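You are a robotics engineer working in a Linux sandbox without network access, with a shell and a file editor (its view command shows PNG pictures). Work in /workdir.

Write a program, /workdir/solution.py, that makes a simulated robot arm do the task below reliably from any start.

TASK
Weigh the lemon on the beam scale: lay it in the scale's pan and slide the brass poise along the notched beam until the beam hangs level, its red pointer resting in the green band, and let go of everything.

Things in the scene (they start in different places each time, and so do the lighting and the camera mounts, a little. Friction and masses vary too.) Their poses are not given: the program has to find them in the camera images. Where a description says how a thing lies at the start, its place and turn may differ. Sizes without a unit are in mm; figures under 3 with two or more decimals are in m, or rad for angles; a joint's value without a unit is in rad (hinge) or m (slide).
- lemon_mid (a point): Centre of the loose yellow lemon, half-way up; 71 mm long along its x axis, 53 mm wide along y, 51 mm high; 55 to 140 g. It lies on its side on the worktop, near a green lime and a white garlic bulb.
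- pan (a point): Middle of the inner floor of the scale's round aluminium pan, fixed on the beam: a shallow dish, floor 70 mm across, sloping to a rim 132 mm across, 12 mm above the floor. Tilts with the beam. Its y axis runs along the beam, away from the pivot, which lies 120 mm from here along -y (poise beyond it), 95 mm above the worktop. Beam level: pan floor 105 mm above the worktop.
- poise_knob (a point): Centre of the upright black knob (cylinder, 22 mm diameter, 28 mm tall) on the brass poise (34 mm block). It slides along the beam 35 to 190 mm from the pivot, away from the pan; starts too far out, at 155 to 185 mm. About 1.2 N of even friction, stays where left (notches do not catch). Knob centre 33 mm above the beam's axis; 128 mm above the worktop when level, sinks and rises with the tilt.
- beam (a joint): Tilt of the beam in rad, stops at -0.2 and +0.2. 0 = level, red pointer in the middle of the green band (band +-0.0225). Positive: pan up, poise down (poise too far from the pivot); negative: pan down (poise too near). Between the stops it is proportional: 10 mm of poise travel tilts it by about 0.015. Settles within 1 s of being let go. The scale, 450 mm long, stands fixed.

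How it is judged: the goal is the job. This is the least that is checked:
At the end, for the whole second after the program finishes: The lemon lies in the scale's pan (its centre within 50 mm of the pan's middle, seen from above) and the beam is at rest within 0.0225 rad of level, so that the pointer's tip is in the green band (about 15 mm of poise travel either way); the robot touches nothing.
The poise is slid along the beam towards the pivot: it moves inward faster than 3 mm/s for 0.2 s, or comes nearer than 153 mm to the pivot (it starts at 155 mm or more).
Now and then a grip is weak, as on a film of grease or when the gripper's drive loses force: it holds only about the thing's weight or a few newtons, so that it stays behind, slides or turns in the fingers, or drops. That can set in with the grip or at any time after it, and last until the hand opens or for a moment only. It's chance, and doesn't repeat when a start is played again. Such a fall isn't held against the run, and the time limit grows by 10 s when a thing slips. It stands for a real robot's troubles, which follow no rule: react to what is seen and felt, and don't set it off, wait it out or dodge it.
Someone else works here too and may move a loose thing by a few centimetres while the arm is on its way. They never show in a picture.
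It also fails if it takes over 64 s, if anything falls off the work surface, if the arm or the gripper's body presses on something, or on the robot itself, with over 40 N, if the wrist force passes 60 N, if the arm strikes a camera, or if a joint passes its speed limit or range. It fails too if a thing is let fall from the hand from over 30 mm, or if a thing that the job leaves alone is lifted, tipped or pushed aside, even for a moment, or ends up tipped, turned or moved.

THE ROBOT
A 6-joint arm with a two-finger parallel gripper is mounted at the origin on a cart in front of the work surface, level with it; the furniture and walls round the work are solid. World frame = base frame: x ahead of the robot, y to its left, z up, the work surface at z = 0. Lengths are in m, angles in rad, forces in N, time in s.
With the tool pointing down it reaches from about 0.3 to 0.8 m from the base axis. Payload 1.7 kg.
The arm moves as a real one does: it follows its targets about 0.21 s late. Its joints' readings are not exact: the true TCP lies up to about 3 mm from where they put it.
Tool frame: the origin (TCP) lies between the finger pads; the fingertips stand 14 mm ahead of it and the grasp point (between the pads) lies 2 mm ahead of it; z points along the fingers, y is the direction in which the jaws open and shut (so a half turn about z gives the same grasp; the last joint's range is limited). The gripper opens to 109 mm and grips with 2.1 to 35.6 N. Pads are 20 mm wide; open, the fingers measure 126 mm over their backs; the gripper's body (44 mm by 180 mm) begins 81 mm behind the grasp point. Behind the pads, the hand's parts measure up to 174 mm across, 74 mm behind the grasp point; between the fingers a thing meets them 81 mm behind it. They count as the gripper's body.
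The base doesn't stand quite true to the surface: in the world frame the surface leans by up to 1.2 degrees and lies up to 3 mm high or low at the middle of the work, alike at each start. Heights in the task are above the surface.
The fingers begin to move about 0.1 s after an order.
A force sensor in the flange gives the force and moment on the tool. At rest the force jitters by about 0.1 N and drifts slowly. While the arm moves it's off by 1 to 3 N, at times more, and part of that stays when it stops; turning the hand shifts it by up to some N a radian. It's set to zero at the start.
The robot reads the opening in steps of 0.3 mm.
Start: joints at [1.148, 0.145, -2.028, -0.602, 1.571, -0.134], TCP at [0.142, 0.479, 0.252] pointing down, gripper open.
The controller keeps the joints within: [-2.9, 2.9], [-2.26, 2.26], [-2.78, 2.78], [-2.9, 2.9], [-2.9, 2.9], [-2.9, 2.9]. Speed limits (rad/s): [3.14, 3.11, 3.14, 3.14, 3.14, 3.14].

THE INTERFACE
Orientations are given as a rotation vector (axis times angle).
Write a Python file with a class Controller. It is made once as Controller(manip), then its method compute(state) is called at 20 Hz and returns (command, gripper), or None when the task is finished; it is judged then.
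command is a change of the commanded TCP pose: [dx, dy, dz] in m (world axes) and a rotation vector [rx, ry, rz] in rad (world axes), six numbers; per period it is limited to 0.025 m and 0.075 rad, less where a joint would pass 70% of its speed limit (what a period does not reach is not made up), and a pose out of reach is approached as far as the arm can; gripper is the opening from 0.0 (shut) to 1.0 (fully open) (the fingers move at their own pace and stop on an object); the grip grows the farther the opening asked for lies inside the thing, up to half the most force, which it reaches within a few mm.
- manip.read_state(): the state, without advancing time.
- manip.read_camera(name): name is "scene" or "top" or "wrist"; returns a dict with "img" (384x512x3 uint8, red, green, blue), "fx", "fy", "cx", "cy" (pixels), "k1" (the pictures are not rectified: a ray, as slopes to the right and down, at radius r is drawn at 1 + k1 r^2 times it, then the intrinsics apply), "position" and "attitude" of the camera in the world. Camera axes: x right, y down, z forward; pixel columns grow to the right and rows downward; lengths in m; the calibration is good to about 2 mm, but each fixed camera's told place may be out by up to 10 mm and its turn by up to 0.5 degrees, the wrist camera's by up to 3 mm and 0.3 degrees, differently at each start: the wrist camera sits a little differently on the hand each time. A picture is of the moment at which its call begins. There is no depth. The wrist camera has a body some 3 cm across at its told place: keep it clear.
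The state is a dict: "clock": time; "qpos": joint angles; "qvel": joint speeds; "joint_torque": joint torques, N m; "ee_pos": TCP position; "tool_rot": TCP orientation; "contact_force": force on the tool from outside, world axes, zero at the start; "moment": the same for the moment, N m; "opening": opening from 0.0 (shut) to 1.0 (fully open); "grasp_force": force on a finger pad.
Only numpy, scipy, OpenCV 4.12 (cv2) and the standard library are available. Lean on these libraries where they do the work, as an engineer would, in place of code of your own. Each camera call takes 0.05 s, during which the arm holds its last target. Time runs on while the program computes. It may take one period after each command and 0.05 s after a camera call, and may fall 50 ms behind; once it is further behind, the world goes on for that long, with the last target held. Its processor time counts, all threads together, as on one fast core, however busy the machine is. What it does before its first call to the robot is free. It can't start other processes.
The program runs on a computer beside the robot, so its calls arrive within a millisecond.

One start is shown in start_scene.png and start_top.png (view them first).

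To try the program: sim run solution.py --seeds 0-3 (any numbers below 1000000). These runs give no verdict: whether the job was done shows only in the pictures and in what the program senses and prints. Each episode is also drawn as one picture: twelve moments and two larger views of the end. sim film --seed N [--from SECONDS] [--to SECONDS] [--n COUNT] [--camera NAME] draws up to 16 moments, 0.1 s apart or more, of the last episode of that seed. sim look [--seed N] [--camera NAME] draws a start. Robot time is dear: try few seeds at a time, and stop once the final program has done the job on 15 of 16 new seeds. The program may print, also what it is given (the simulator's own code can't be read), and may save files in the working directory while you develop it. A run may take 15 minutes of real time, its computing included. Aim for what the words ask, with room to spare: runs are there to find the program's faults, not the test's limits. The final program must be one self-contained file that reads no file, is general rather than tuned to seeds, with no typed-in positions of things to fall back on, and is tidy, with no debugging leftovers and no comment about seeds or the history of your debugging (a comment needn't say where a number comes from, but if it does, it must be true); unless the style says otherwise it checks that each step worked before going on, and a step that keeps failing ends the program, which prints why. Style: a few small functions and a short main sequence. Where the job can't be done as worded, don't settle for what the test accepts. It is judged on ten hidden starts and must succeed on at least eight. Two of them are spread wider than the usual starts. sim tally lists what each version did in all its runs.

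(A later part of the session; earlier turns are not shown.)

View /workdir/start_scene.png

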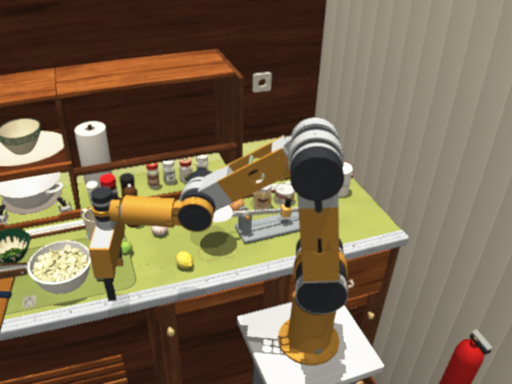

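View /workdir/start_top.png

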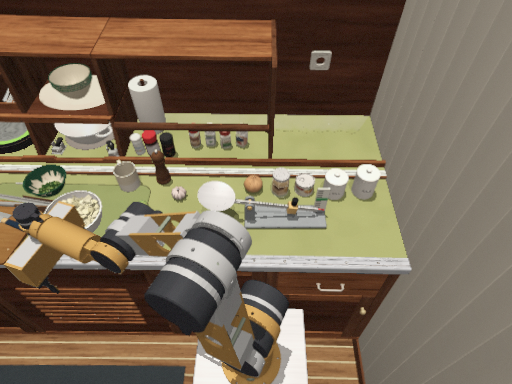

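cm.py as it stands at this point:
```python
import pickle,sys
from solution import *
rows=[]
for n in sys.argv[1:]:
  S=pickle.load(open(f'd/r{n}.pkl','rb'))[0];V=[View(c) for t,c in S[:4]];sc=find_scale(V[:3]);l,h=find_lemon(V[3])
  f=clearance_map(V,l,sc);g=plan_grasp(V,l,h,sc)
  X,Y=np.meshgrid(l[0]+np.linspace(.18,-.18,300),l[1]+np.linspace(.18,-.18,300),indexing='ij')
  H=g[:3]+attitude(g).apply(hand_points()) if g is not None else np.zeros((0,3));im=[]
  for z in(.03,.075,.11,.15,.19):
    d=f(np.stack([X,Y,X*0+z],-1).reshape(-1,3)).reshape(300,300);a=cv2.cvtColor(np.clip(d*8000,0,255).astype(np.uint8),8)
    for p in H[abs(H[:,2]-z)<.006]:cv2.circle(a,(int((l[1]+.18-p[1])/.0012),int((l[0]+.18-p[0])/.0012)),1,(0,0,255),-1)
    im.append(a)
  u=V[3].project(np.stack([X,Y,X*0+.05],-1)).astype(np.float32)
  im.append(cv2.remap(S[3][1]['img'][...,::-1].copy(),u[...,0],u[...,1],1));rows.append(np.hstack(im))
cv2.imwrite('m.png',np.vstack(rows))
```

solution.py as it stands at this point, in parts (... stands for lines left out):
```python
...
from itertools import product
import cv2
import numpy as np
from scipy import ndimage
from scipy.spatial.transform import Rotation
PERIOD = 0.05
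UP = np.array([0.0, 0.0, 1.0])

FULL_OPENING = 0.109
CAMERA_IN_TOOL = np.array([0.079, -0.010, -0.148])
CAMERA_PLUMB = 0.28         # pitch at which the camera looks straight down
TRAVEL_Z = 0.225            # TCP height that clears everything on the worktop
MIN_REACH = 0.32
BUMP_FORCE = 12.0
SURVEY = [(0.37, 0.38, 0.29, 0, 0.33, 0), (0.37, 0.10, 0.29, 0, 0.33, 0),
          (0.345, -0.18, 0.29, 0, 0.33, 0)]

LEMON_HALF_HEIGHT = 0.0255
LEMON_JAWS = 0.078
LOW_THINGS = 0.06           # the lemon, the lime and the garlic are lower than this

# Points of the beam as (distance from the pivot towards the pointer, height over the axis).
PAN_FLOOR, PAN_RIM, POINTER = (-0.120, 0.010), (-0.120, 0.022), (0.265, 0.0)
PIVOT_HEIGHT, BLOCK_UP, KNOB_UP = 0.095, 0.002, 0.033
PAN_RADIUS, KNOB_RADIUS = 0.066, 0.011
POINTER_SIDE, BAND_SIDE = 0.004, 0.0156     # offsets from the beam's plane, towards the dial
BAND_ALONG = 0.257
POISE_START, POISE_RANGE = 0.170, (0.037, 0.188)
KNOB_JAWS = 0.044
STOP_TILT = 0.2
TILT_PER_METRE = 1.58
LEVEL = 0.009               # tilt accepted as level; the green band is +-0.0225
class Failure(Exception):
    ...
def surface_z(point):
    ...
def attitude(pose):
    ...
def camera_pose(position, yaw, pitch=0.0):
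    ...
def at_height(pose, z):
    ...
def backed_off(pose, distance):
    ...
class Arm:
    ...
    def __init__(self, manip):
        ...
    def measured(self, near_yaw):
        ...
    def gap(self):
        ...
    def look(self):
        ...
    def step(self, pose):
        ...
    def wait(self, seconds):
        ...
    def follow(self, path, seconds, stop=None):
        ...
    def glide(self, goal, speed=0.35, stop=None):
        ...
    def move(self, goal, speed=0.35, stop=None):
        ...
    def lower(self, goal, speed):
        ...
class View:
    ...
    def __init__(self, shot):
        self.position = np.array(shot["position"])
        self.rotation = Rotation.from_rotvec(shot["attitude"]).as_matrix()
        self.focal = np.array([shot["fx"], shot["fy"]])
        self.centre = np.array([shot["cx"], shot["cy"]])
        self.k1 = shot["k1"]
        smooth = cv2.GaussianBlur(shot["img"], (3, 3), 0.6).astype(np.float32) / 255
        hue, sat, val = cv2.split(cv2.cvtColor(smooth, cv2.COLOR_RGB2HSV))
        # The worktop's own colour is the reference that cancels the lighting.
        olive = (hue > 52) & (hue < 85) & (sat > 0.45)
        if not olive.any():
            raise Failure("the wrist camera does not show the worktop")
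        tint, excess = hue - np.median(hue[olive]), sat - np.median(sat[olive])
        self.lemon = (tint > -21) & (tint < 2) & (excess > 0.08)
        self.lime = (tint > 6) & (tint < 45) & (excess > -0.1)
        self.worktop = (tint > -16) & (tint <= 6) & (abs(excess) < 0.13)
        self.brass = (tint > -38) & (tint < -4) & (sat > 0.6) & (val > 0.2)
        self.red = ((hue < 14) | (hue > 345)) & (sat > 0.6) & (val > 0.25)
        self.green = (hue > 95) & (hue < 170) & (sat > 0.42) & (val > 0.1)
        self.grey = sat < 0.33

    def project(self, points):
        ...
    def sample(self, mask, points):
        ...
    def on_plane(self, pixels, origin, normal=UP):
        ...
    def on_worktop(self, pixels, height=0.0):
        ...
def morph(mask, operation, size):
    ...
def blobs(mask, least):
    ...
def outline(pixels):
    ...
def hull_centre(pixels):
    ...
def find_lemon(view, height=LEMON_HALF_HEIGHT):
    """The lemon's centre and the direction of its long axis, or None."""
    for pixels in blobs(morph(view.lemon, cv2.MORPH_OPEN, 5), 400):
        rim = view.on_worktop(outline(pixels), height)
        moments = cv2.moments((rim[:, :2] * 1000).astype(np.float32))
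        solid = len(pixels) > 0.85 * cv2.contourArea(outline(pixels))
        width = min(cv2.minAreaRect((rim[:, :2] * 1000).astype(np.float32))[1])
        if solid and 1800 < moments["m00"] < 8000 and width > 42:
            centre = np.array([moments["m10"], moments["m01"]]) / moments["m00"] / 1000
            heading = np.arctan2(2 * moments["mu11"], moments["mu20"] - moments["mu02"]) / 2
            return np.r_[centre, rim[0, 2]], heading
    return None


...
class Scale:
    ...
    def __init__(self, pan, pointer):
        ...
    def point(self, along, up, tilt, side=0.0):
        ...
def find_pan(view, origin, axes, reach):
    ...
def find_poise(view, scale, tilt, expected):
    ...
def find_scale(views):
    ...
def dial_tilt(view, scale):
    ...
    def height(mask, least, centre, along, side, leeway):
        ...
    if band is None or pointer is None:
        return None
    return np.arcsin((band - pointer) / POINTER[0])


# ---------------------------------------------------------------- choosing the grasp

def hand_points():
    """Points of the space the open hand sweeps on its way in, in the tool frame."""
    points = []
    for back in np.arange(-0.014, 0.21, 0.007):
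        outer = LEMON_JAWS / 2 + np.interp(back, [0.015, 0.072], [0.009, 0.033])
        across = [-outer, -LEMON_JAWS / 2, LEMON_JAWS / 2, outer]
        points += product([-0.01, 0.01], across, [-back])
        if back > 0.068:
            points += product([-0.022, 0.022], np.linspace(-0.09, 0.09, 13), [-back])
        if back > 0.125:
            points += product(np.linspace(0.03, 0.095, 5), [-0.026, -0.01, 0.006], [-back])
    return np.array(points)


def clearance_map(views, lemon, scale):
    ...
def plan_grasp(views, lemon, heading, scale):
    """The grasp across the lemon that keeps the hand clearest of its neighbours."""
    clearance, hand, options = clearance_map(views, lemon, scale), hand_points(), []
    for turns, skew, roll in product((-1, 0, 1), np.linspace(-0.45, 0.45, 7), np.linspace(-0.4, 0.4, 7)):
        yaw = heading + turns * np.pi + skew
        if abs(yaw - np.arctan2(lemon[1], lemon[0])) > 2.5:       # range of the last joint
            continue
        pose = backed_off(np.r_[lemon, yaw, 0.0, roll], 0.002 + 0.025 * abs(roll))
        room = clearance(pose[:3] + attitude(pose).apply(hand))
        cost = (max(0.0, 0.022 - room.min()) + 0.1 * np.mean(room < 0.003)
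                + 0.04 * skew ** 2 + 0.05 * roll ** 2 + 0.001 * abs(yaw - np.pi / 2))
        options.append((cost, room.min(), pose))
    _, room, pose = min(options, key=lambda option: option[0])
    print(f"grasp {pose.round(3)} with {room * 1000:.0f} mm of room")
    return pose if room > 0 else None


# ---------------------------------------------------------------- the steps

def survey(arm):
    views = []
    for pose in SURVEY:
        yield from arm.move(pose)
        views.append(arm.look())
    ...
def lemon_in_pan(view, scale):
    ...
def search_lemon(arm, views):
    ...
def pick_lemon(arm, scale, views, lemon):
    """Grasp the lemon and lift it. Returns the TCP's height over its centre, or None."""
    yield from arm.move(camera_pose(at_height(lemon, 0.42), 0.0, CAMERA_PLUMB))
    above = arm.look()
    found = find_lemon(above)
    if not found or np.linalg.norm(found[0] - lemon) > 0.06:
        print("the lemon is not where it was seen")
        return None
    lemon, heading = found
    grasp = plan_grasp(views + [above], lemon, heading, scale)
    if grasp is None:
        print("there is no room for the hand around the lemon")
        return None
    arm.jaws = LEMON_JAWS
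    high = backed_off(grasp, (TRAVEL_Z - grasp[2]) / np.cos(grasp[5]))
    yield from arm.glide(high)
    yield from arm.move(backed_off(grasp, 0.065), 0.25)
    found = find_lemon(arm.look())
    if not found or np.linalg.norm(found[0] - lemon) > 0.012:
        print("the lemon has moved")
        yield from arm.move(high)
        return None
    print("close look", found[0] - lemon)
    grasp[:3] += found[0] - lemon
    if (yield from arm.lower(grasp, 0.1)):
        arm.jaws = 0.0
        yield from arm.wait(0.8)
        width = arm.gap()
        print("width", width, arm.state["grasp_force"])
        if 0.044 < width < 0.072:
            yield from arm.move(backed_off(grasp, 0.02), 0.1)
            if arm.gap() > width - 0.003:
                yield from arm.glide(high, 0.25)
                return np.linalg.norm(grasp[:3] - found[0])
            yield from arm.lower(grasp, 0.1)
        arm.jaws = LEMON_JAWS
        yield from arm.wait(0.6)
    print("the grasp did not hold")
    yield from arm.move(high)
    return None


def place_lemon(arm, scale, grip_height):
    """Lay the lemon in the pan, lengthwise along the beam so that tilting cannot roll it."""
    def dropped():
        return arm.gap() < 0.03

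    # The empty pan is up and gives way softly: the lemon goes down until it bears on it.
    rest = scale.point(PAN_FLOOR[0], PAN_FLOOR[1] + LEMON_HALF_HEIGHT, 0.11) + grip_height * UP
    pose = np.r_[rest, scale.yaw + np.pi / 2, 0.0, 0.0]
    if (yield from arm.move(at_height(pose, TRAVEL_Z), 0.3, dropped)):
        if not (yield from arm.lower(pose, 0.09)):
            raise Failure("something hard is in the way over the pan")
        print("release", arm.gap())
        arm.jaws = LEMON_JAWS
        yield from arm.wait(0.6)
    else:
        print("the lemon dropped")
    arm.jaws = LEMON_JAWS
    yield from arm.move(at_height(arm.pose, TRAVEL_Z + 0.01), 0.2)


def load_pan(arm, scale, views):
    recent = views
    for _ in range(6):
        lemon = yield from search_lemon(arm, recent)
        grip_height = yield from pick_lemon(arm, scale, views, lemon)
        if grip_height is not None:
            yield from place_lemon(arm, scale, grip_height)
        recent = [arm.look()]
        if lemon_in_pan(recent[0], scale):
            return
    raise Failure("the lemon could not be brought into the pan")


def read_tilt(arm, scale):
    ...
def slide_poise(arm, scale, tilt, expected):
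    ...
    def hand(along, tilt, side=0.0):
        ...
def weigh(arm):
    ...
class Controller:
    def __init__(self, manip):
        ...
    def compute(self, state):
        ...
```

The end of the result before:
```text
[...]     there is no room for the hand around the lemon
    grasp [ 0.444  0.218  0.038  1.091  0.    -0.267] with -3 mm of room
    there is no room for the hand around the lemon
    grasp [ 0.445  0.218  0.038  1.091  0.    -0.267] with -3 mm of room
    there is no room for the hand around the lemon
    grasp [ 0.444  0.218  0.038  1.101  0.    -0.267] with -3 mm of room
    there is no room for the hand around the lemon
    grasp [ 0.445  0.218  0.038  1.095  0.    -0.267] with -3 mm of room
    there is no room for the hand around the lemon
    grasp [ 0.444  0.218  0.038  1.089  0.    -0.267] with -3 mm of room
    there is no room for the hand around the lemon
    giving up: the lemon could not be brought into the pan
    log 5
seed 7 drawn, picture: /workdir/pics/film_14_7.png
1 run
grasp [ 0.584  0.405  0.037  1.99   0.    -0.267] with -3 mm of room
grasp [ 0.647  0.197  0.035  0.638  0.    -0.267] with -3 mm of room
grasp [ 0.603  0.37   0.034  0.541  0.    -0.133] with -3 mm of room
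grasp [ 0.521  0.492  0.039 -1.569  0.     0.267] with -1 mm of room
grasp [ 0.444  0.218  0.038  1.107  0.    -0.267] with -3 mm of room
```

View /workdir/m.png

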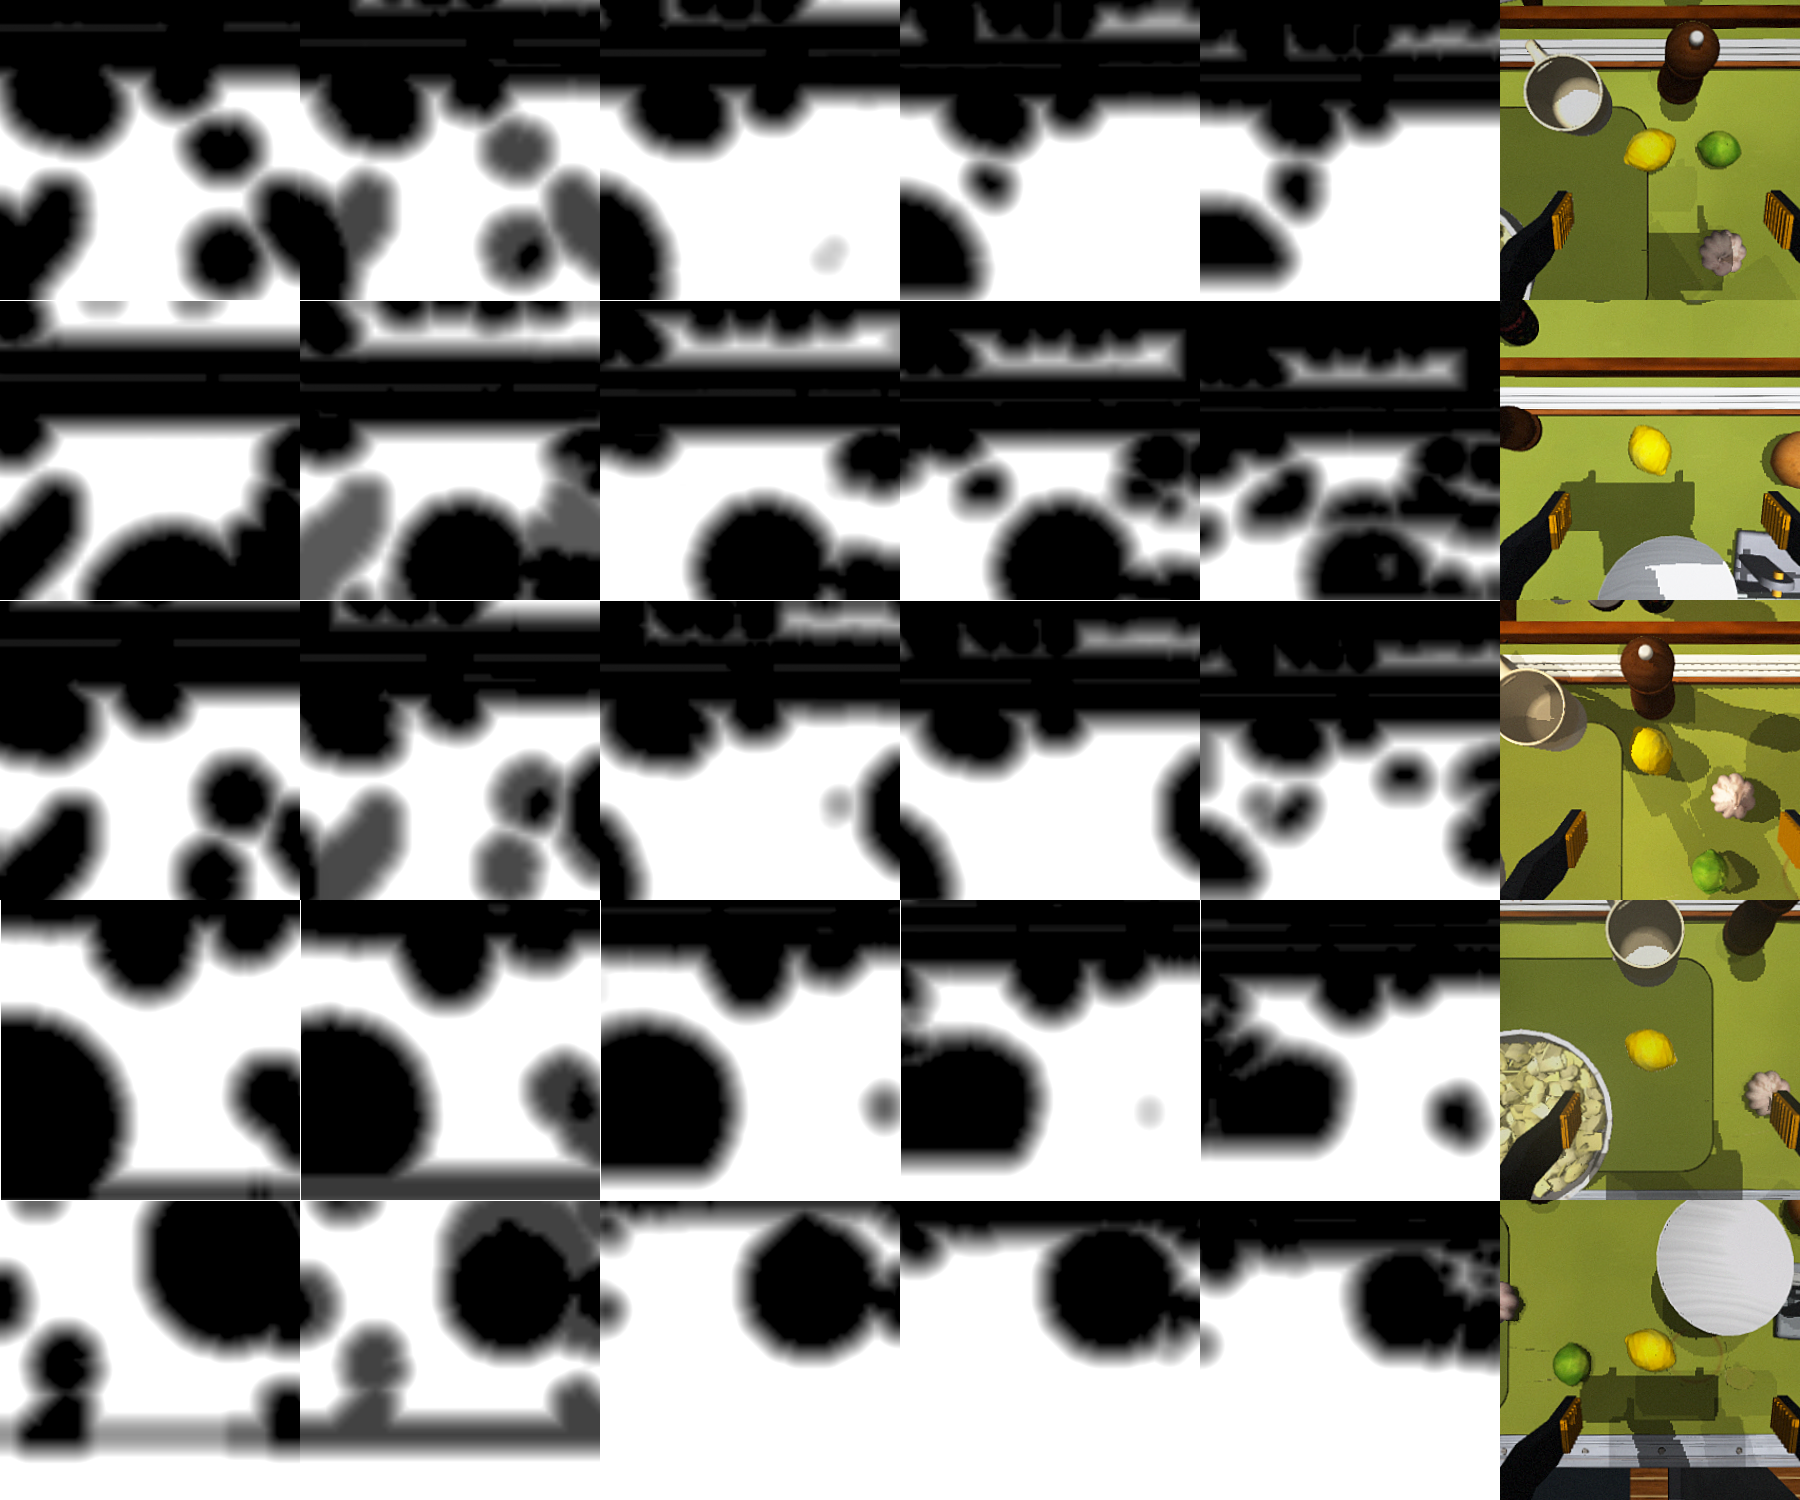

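```bash
cd /workdir; python3 - <<'E'
import pickle,cv2,numpy as np
L=lambda n:pickle.load(open(f'd/r{n}.pkl','rb'))[0]
S=L(4);print([t for t,c in S])
im=[L(1)[3][1],L(0)[3][1],L(0)[0][1],L(3)[3][1],L(4)[3][1],S[8][1]]
im=[cv2.resize(c['img'][:256,:,::-1],None,fx=2,fy=2,interpolation=cv2.INTER_CUBIC)[:,:900] for c in im]
cv2.imwrite('m.png',np.vstack([np.hstack(im[i:i+2]) for i in (0,2,4)]))
from solution import *
v=View(S[8][1]);cv2.imwrite('m2.png',np.hstack([S[8][1]['img'][...,::-1],cv2.cvtColor(v.lemon.astype(np.uint8)*255,8)]));print(find_lemon(v,.14))
E
```

View /workdir/m.png

View /workdir/m2.png

```text
[1.9, 3.35, 4.8, 7.35, 7.35, 8.05, 10.8, 11.8, 13.75, 16.5, 26.85, 29.3, 30.75, 32.0, 32.0, 34.25, 34.55, 36.35, 42.85, 43.15]
None
```

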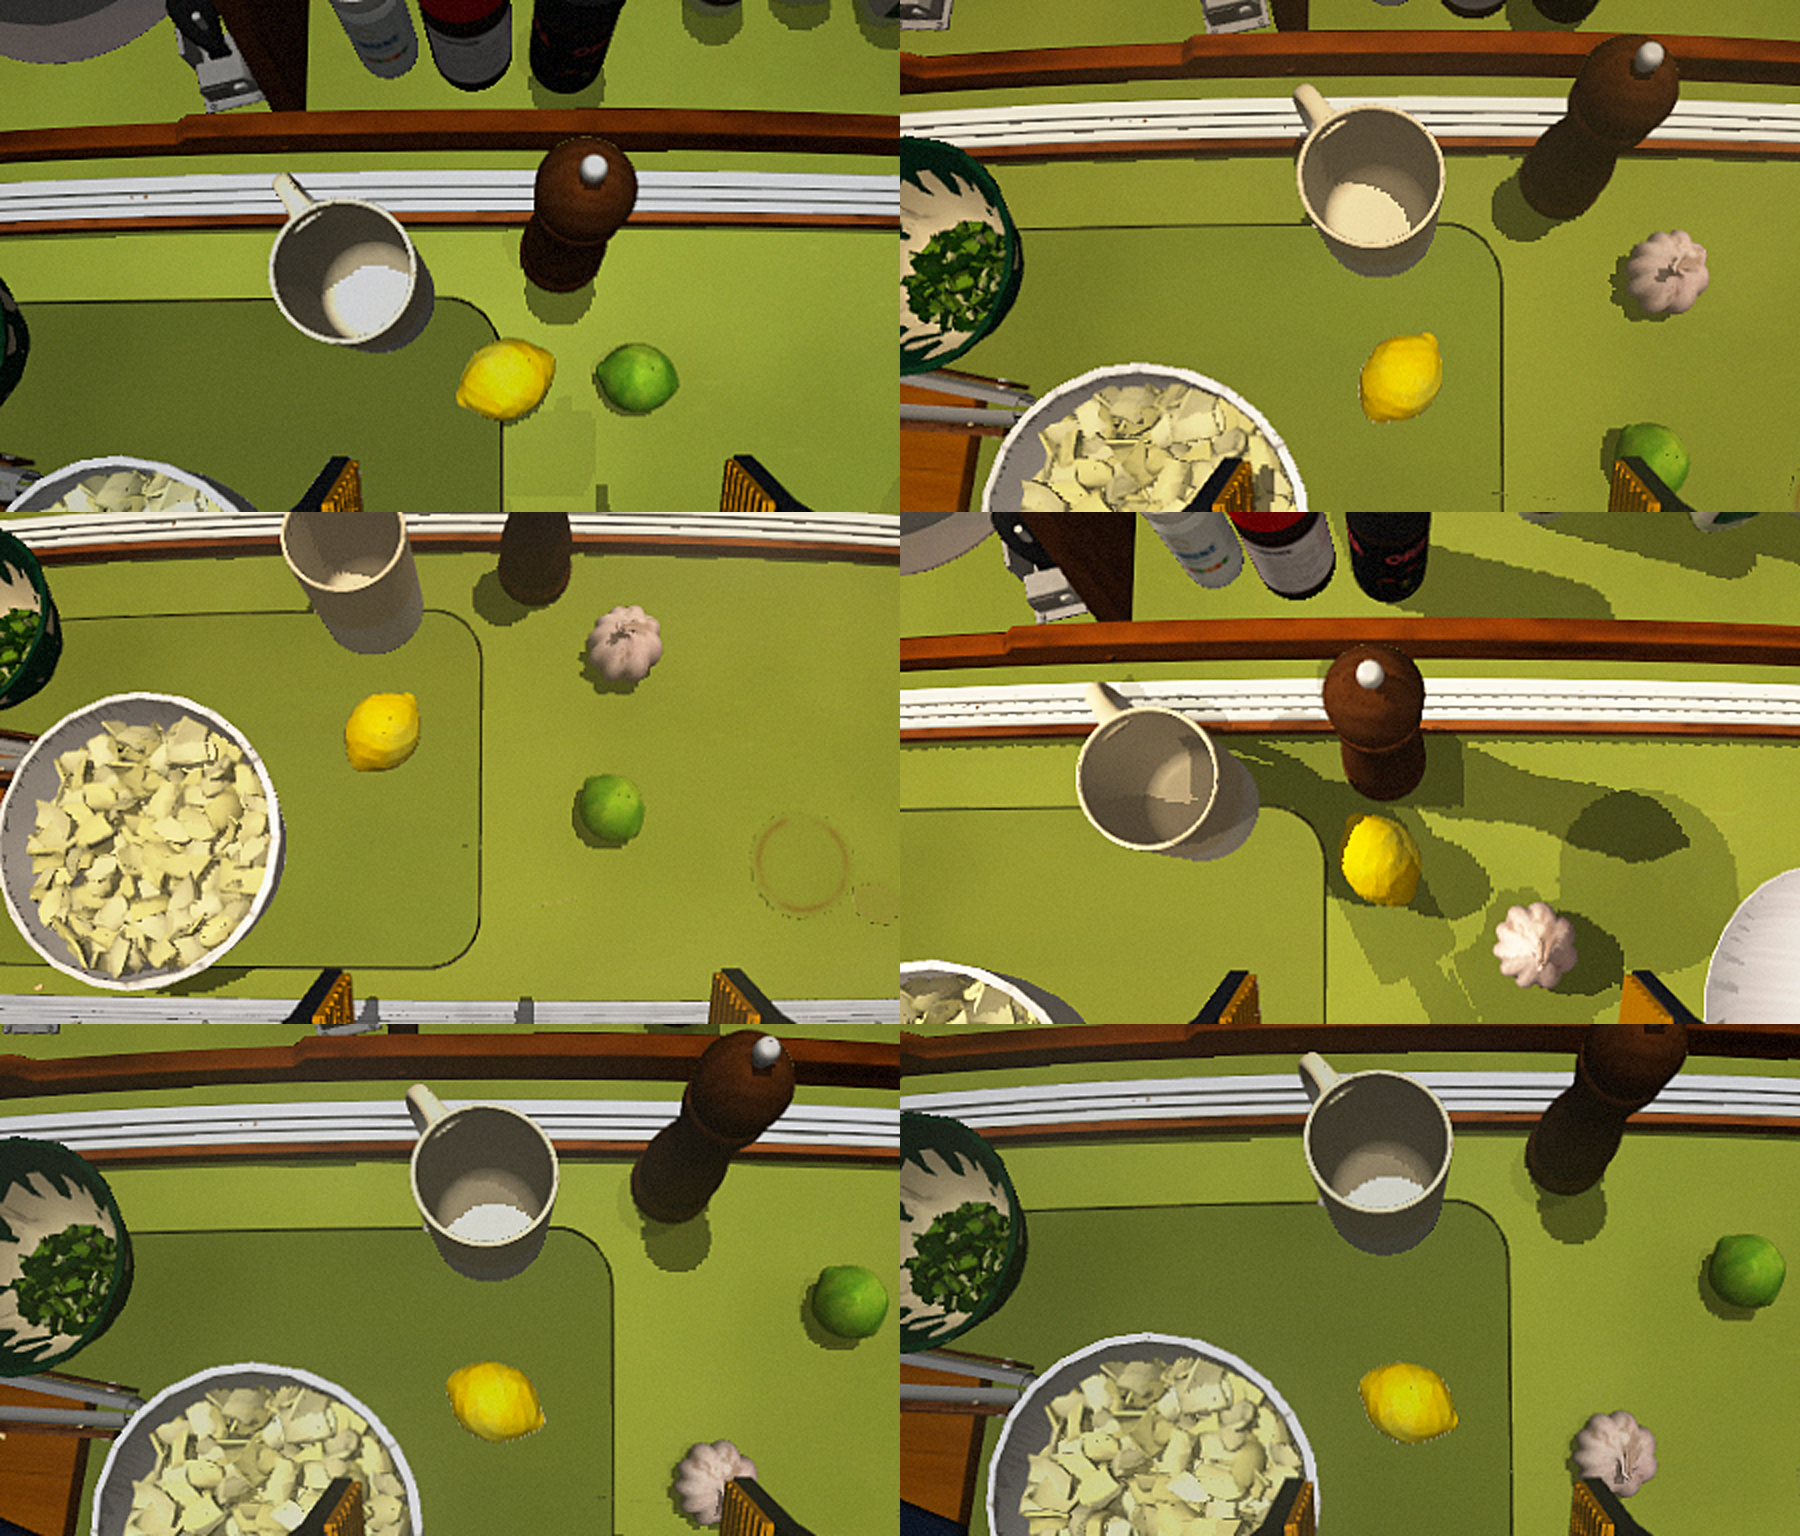

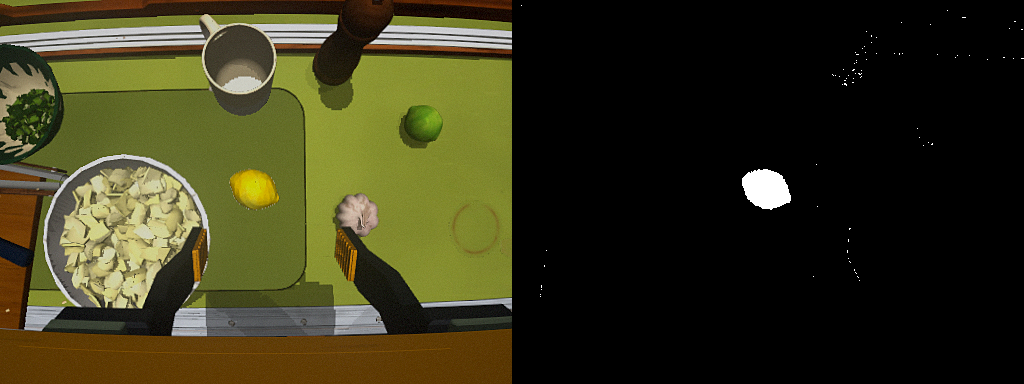

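```bash
cd /workdir; python3 - <<'E'
import pickle,cv2,numpy as np
from solution import *
L=lambda n:pickle.load(open(f'd/r{n}.pkl','rb'))[0]
S=L(4)
V=[View(c) for c in [L(1)[3][1],L(0)[3][1],L(0)[0][1],L(3)[3][1],L(4)[3][1],S[8][1]]]
def tri(d):
    A=0;b=0
    for i,(u,w) in d.items():
        v=V[i];p=np.array([u%900,w%512])/2;r=v.on_plane(p,np.zeros(3))-v.position;r/=np.linalg.norm(r);M=np.eye(3)-np.outer(r,r);A=A+M;b=b+M@v.position
    return np.linalg.solve(A,b).round(3)
print('mug',tri({0:(343,272),1:(1371,176),2:(345,540),3:(1147,778),4:(484,1175),5:(1378,1142)}))
print('mill',tri({0:(593,168),1:(1650,56),3:(1370,674),4:(766,1051)}))
print('rail',tri({0:(185,116),1:(1190,38),3:(1010,627),4:(302,1038)}))
print('bowl back',tri({0:(122,459),1:(1138,367),2:(142,695),4:(255,1366),5:(1150,1336)}))
im=[]
for k in(10,13):
  v=View(S[k][1]);im.append(np.hstack([S[k][1]['img'][...,::-1],cv2.cvtColor(v.lemon.astype(np.uint8)*255,8)]));print(find_lemon(v,.14))
cv2.imwrite('m2.png',np.vstack(im));print(find_scale([View(c) for t,c in S[:3]]).point(*PAN_FLOOR,.1))
for n,pts in((1,[(282,130),(290,100),(200,65),(250,113),(170,135)]),(0,[(335,90),(360,50),(200,25)]),(3,[(240,130),(235,100)]),(4,[(340,85),(370,35)])):
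  h=cv2.cvtColor(L(n)[3][1]['img'].astype(np.float32)/255,cv2.COLOR_RGB2HSV)
  for u,v in pts:print(n,np.percentile(h[v-4:v+4,u-4:u+4].reshape(-1,3),[5,50,95],axis=0).T.ravel().round(2))
E
```

View /workdir/m2.png

```text
mug [0.646 0.497 0.095]
mill [0.678 0.367 0.165]
rail [0.763 0.622 0.041]
bowl back [0.541 0.627 0.095]
None
(array([ 0.43516733, -0.03212299,  0.14187715]), np.float64(1.2415301494528532))
[ 0.42705516 -0.0317179   0.11783704]
1 [0.0000e+00 2.3670e+01 2.8884e+02 4.8000e-01 8.1000e-01 1.0000e+00
 5.0000e-02 8.0000e-02 1.1000e-01]
1 [19.24 24.68 29.4   0.74  0.83  0.95  0.25  0.28  0.34]
1 [13.25 23.38 28.94  0.74  0.97  1.    0.1   0.39  0.42]
1 [8.010e+00 5.513e+01 7.188e+01 5.400e-01 6.900e-01 1.000e+00 5.000e-02
 4.000e-01 7.000e-01]
1 [36.56 42.14 49.74  0.25  0.28  0.31  0.42  0.58  0.65]
0 [32.17 39.66 50.39  0.49  0.61  0.77  0.15  0.18  0.19]
0 [23.13 28.75 34.25  0.59  0.71  0.84  0.2   0.23  0.29]
0 [21.32 23.77 30.    0.65  0.87  0.96  0.22  0.52  0.59]
3 [ 7.5  22.36 34.42  0.49  0.78  1.    0.1   0.12  0.15]
3 [18.71 23.2  26.29  0.74  0.8   0.92  0.27  0.35  0.4 ]
4 [30.5  46.63 57.65  0.42  0.53  0.77  0.12  0.14  0.16]
4 [18.04 24.91 31.23  0.56  0.75  0.94  0.16  0.2   0.27]
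```

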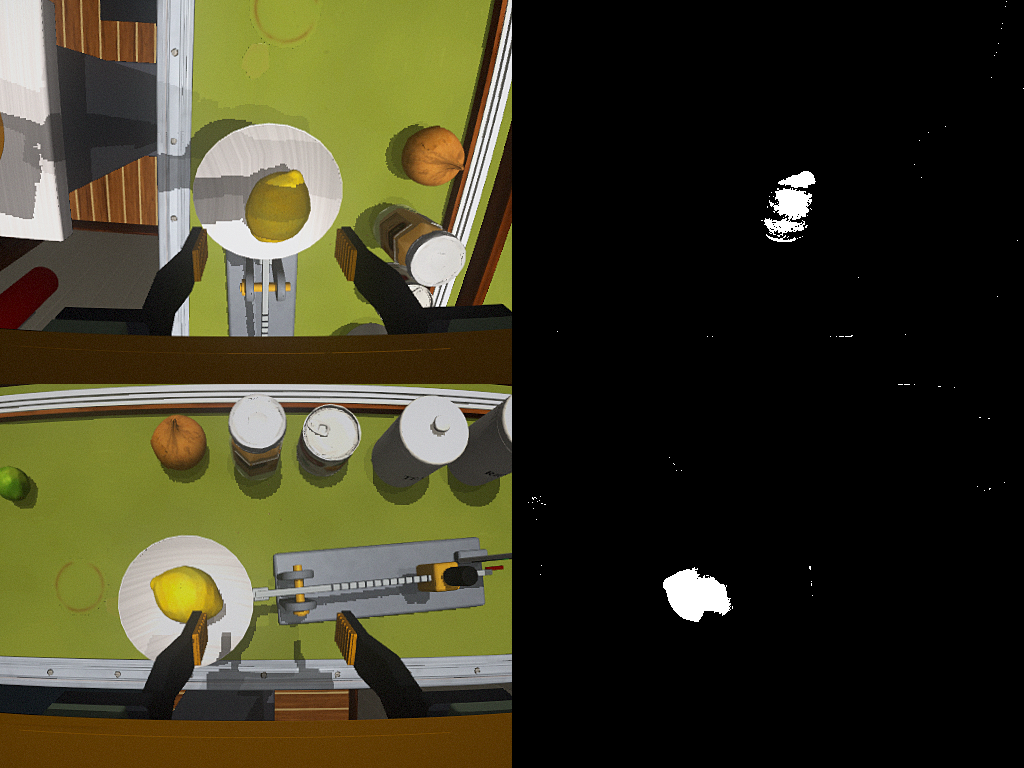

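```bash
cd /workdir; python3 - <<'E'
s=open('solution.py').read()
a=s.index("def hand_points():");b=s.index("# ---------------------------------------------------------------- the steps")
s=s[:a]+'''def hand_points(jaws):
    """Points of the space the open hand sweeps on its way in, in the tool frame."""
    points = []
    for back in np.arange(-0.014, 0.18, 0.007):
        outer = jaws / 2 + np.interp(back, [0.015, 0.072], [0.009, 0.033])
        points += product([-0.01, 0.01], [-outer, -jaws / 2, jaws / 2, outer], [-back])
        if back > 0.068:
            points += product([-0.022, 0.022], np.linspace(-0.09, 0.09, 13), [-back])
        if back > 0.125:
            points += product(np.linspace(0.03, 0.095, 5), [-0.026, -0.01, 0.006], [-back])
    return np.array(points)


def wrist_link(pose):
    """Points along the link that carries the hand, from the fifth joint to the fourth."""
    axis = attitude(pose).apply(UP)
    joint = pose[:3] - HAND_LENGTH * axis
    outward = np.r_[joint[:2], 0.0] / np.hypot(*joint[:2])
    lean = np.arctan2(axis @ outward, -axis[2])
    return joint - np.outer(np.linspace(0, WRIST_LINK, 8), outward * np.cos(lean) + UP * np.sin(lean))


def free_space(views, grid, floor):
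    """Which points of a grid are seen to be empty.

    A point is empty if the worktop shows behind it, or something known to be lower than
    it. Near the worktop only the newest picture counts: loose things may have been moved.
    """
    height = grid[..., 2] - floor
    pixels = np.argwhere(views[0].worktop)[::20, ::-1]
    front = np.percentile(views[0].on_worktop(pixels)[:, 0], 2)
    free = (grid[..., 0] < front) | (height > WOOD_HEIGHT)
    for view in views:
        bare = morph(morph(view.worktop | view.lemon | view.lime, cv2.MORPH_CLOSE, 5), cv2.MORPH_OPEN, 9)
        wood = morph(morph(view.wood, cv2.MORPH_CLOSE, 17), cv2.MORPH_OPEN, 21)
        rays = grid - view.position
        past_front = view.position[0] - rays[..., 0] / rays[..., 2] * view.position[2] < front
        free |= (height > FRUIT_HEIGHT) & (view.sample(bare, grid) | past_front)
        free |= (height > CROCKERY_HEIGHT) & view.sample(~wood, grid)
    return free | views[-1].sample(bare & ~morph(views[-1].lime, cv2.MORPH_OPEN, 5), grid)


def clearance_map(views, lemon, scale):
    """A function giving points' signed distances from what is in the way near the lemon."""
    cell = 0.006
    corner = lemon - [0.18, 0.18, LEMON_HALF_HEIGHT]
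    free = free_space(views, corner + cell * np.moveaxis(np.indices((61, 61, 35)), 0, -1), corner[2])
    distance = cell * np.where(free, ndimage.distance_transform_edt(free) - 0.5,
                               0.5 - ndimage.distance_transform_edt(~free))
    pan_top = scale.point(*PAN_RIM, STOP_TILT) + PAN_RADIUS * np.sin(STOP_TILT) * UP

    def clearance(points):
        seen = ndimage.map_coordinates(distance, ((points - corner) / cell).T, order=1, cval=1.0)
        from_pan = np.maximum(np.hypot(*(points - pan_top)[:, :2].T) - PAN_RADIUS, points[:, 2] - pan_top[2])
        return np.min([seen, from_pan, WORKSPACE_DEPTH - points[:, 0]], axis=0)
    return clearance


def plan_grasp(views, lemon, heading, scale):
    """Choose (pose, jaws, skew): upright and square across the lemon unless room is short."""
    def awkwardness(option):
        yaw, skew, pitch, roll = option
        return 0.016 * abs(skew) + 0.03 * pitch ** 2 + 0.06 * roll ** 2 + 0.001 * abs(yaw - np.pi / 2)

    clearance = clearance_map(views, lemon, scale)
    hands = {skew: (jaws, hand_points(jaws)) for skew in np.arange(-6, 6) * np.pi / 12
             for jaws in [LEMON_JAWS + 0.018 * np.sin(skew) ** 2]}
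    options = [(heading + turn + skew, skew, pitch, roll) for turn, skew, pitch, roll in
               product((-np.pi, 0, np.pi), hands, np.linspace(-0.4, 0.4, 5), np.linspace(-0.3, 0.3, 5))]
    best_cost, best_room, best = np.inf, -1.0, None
    for option in sorted(options, key=awkwardness):
        if awkwardness(option) > best_cost:
            break
        yaw, skew, pitch, roll = option
        jaws, hand = hands[skew]
        pose = backed_off(np.r_[lemon, yaw, pitch, roll], 0.003 + (jaws / 2 - 0.012) * abs(roll))
        links = np.array([wrist_link(backed_off(pose, back)) for back in (0.0, 0.07, 0.14, 0.2)])
        if (abs(yaw - np.arctan2(lemon[1], lemon[0])) > YAW_RANGE
                or np.linalg.norm(links[:, -1] - SHOULDER, axis=1).min() < MIN_FOLD):
            continue
        room = min(clearance(pose[:3] + attitude(pose).apply(hand)).min(),
                   clearance(links.reshape(-1, 3)).min() - LINK_RADIUS)
        cost = awkwardness(option) + max(0.0, 0.02 - room) + 2 * max(0.0, 0.008 - room)
        if cost < best_cost:
            best_cost, best_room, best = cost, room, (pose, jaws, skew)
    print("grasp", best, best_room)
    if best_room < 0:
        raise Failure("there is no room for the hand around the lemon")
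    return best


'''+s[b:]
s=s.replace('''MIN_REACH = 0.32
''','''MIN_REACH = 0.32            # of the upright hand at travel height, from the base axis
YAW_RANGE = 2.45            # of the hand either side of the arm's direction
SHOULDER = np.array([0.0, 0.0, 0.271])
HAND_LENGTH, WRIST_LINK, LINK_RADIUS = 0.210, 0.204, 0.05
MIN_FOLD = 0.17             # of the fourth joint from the shoulder
WORKSPACE_DEPTH = 0.78      # the hand stays short of this x
''')
s=s.replace('''LOW_THINGS = 0.06           # the lemon, the lime and the garlic are lower than this
''','''FRUIT_HEIGHT, CROCKERY_HEIGHT, WOOD_HEIGHT = 0.06, 0.092, 0.18     # the wood is a pepper mill
''')
s=s.replace('''        self.lemon = (tint > -21) & (tint < 2) & (excess > 0.08)
''','''        self.lemon = (tint > -21) & ((tint < 2) & (excess > 0.08) | (tint < -7) & (excess > -0.04))
''')
s=s.replace('''        self.grey = sat < 0.33
''','''        self.grey = sat < 0.33
        self.wood = ((hue < 45) | (hue > 300)) & (sat > 0.45) | (val < 0.18)
''')
s=s.replace("morph(view.lemon, cv2.MORPH_OPEN, 5), 400","morph(morph(view.lemon, cv2.MORPH_CLOSE, 3), cv2.MORPH_OPEN, 7), 400")
s=s.replace('''    grasp = plan_grasp(views + [above], lemon, heading, scale)
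    if grasp is None:
        print("there is no room for the hand around the lemon")
        return None
    arm.jaws = LEMON_JAWS
    high = backed_off(grasp, (TRAVEL_Z - grasp[2]) / np.cos(grasp[5]))
    yield from arm.glide(high)
''','''    grasp, jaws, skew = plan_grasp(views + [above], lemon, heading, scale)
    arm.jaws = jaws
    high = backed_off(grasp, TRAVEL_Z - grasp[2])
    yield from arm.move(high)
''')
s=s.replace('''                return np.linalg.norm(grasp[:3] - found[0])
            yield from arm.lower(grasp, 0.1)
        arm.jaws = LEMON_JAWS
''','''                # A lemon that has turned square in the closing jaws shows its narrow width.
                return np.linalg.norm(grasp[:3] - found[0]), skew if width > 0.056 else 0.0
            yield from arm.lower(grasp, 0.1)
        arm.jaws = jaws
''')
s=s.replace("if 0.044 < width < 0.072","if 0.044 < width < 0.076")
s=s.replace("Returns the TCP's height over its centre, or None.","Returns (TCP height over its centre, skew), or None.")
s=s.replace("def place_lemon(arm, scale, grip_height):","def place_lemon(arm, scale, grip_height, skew):")
s=s.replace("pose = np.r_[rest, scale.yaw + np.pi / 2, 0.0, 0.0]","pose = np.r_[rest, scale.yaw + skew + (np.pi / 2 if skew < 0.6 else -np.pi / 2), 0.0, 0.0]")
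s=s.replace('''        arm.jaws = LEMON_JAWS
        yield from arm.wait(0.6)
    else:''','''        arm.jaws = max(LEMON_JAWS, arm.gap() + 0.02)
        yield from arm.wait(0.6)
    else:''')
s=s.replace('''        print("the lemon dropped")
    arm.jaws = LEMON_JAWS
''','''        print("the lemon dropped")
        arm.jaws = FULL_OPENING
''')
s=s.replace('''        grip_height = yield from pick_lemon(arm, scale, views, lemon)
        if grip_height is not None:
            yield from place_lemon(arm, scale, grip_height)''','''        hold = yield from pick_lemon(arm, scale, views, lemon)
        if hold:
            yield from place_lemon(arm, scale, *hold)''')
open('solution.py','w').write(s)
c=open('cm.py').read()
c=c.replace("g=plan_grasp(V,l,h,sc)","t0=time.time();g,j,k=plan_grasp(V,l,h,sc);print(time.time()-t0)").replace("hand_points()","hand_points(j)").replace("import pickle","import time,pickle").replace("(.03,.075,.11,.15,.19)","(.03,.08,.11,.14,.17)")
open('cm.py','w').write(c)
E
python3 cm.py 0 1 2 3 4 5
cat > lm.py <<'E'
import pickle,sys
from solution import *
im=[]
for n in sys.argv[1:]:
  for t,c in pickle.load(open(f'd/r{n}.pkl','rb'))[0]:
    v=View(c);f=find_lemon(v)
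    m=morph(morph(v.lemon,cv2.MORPH_CLOSE,3),cv2.MORPH_OPEN,7)
    for b in blobs(m,400):
      a=c['img'][...,::-1].copy();cv2.drawContours(a,cv2.findContours(m.astype(np.uint8),0,1)[0],-1,(255,0,255) if f else (0,0,255),1)
      im.append(cv2.getRectSubPix(a,(110,110),tuple(map(float,b.mean(0)))))
while len(im)%15:im.append(im[0]*0)
cv2.imwrite('m2.png',np.vstack([np.hstack(im[i:i+15]) for i in range(0,len(im),15)]))
E
python3 lm.py 0 1 2 3 4 5
```

View /workdir/m.png

View /workdir/m2.png

```text
grasp (array([ 0.53381607,  0.48419398,  0.03310375,  2.5338567 , -0.2       ,
        0.        ]), np.float64(0.078), np.float64(0.0)) 0.021153933823544583
0.23639249801635742
grasp (array([ 0.58270097,  0.40798463,  0.03935265,  1.70923604, -0.2       ,
       -0.3       ]), np.float64(0.07920577136594005), np.float64(-0.2617993877991494)) 0.015774720548912543
0.40880513191223145
grasp (array([0.64847597, 0.19485126, 0.02926958, 0.47657028, 0.        ,
       0.        ]), np.float64(0.078), np.float64(0.0)) 5.6672889579250936e-05
1.1106586456298828
grasp (array([ 0.60035827,  0.36929638,  0.03475178,  0.54129306,  0.4       ,
       -0.15      ]), np.float64(0.078), np.float64(0.0)) 0.017815307200733405
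0.3329966068267822
grasp (array([ 0.52132824,  0.48957714,  0.03693018,  1.37490806,  0.4       ,
       -0.15      ]), np.float64(0.07920577136594005), np.float64(0.2617993877991494)) 0.020830476256536935
0.3238186836242676
grasp (array([ 0.444953  ,  0.21809263,  0.03673054,  1.90831532, -0.2       ,
       -0.15      ]), np.float64(0.087), np.float64(0.7853981633974483)) 0.01953857464769722
0.40700674057006836
```

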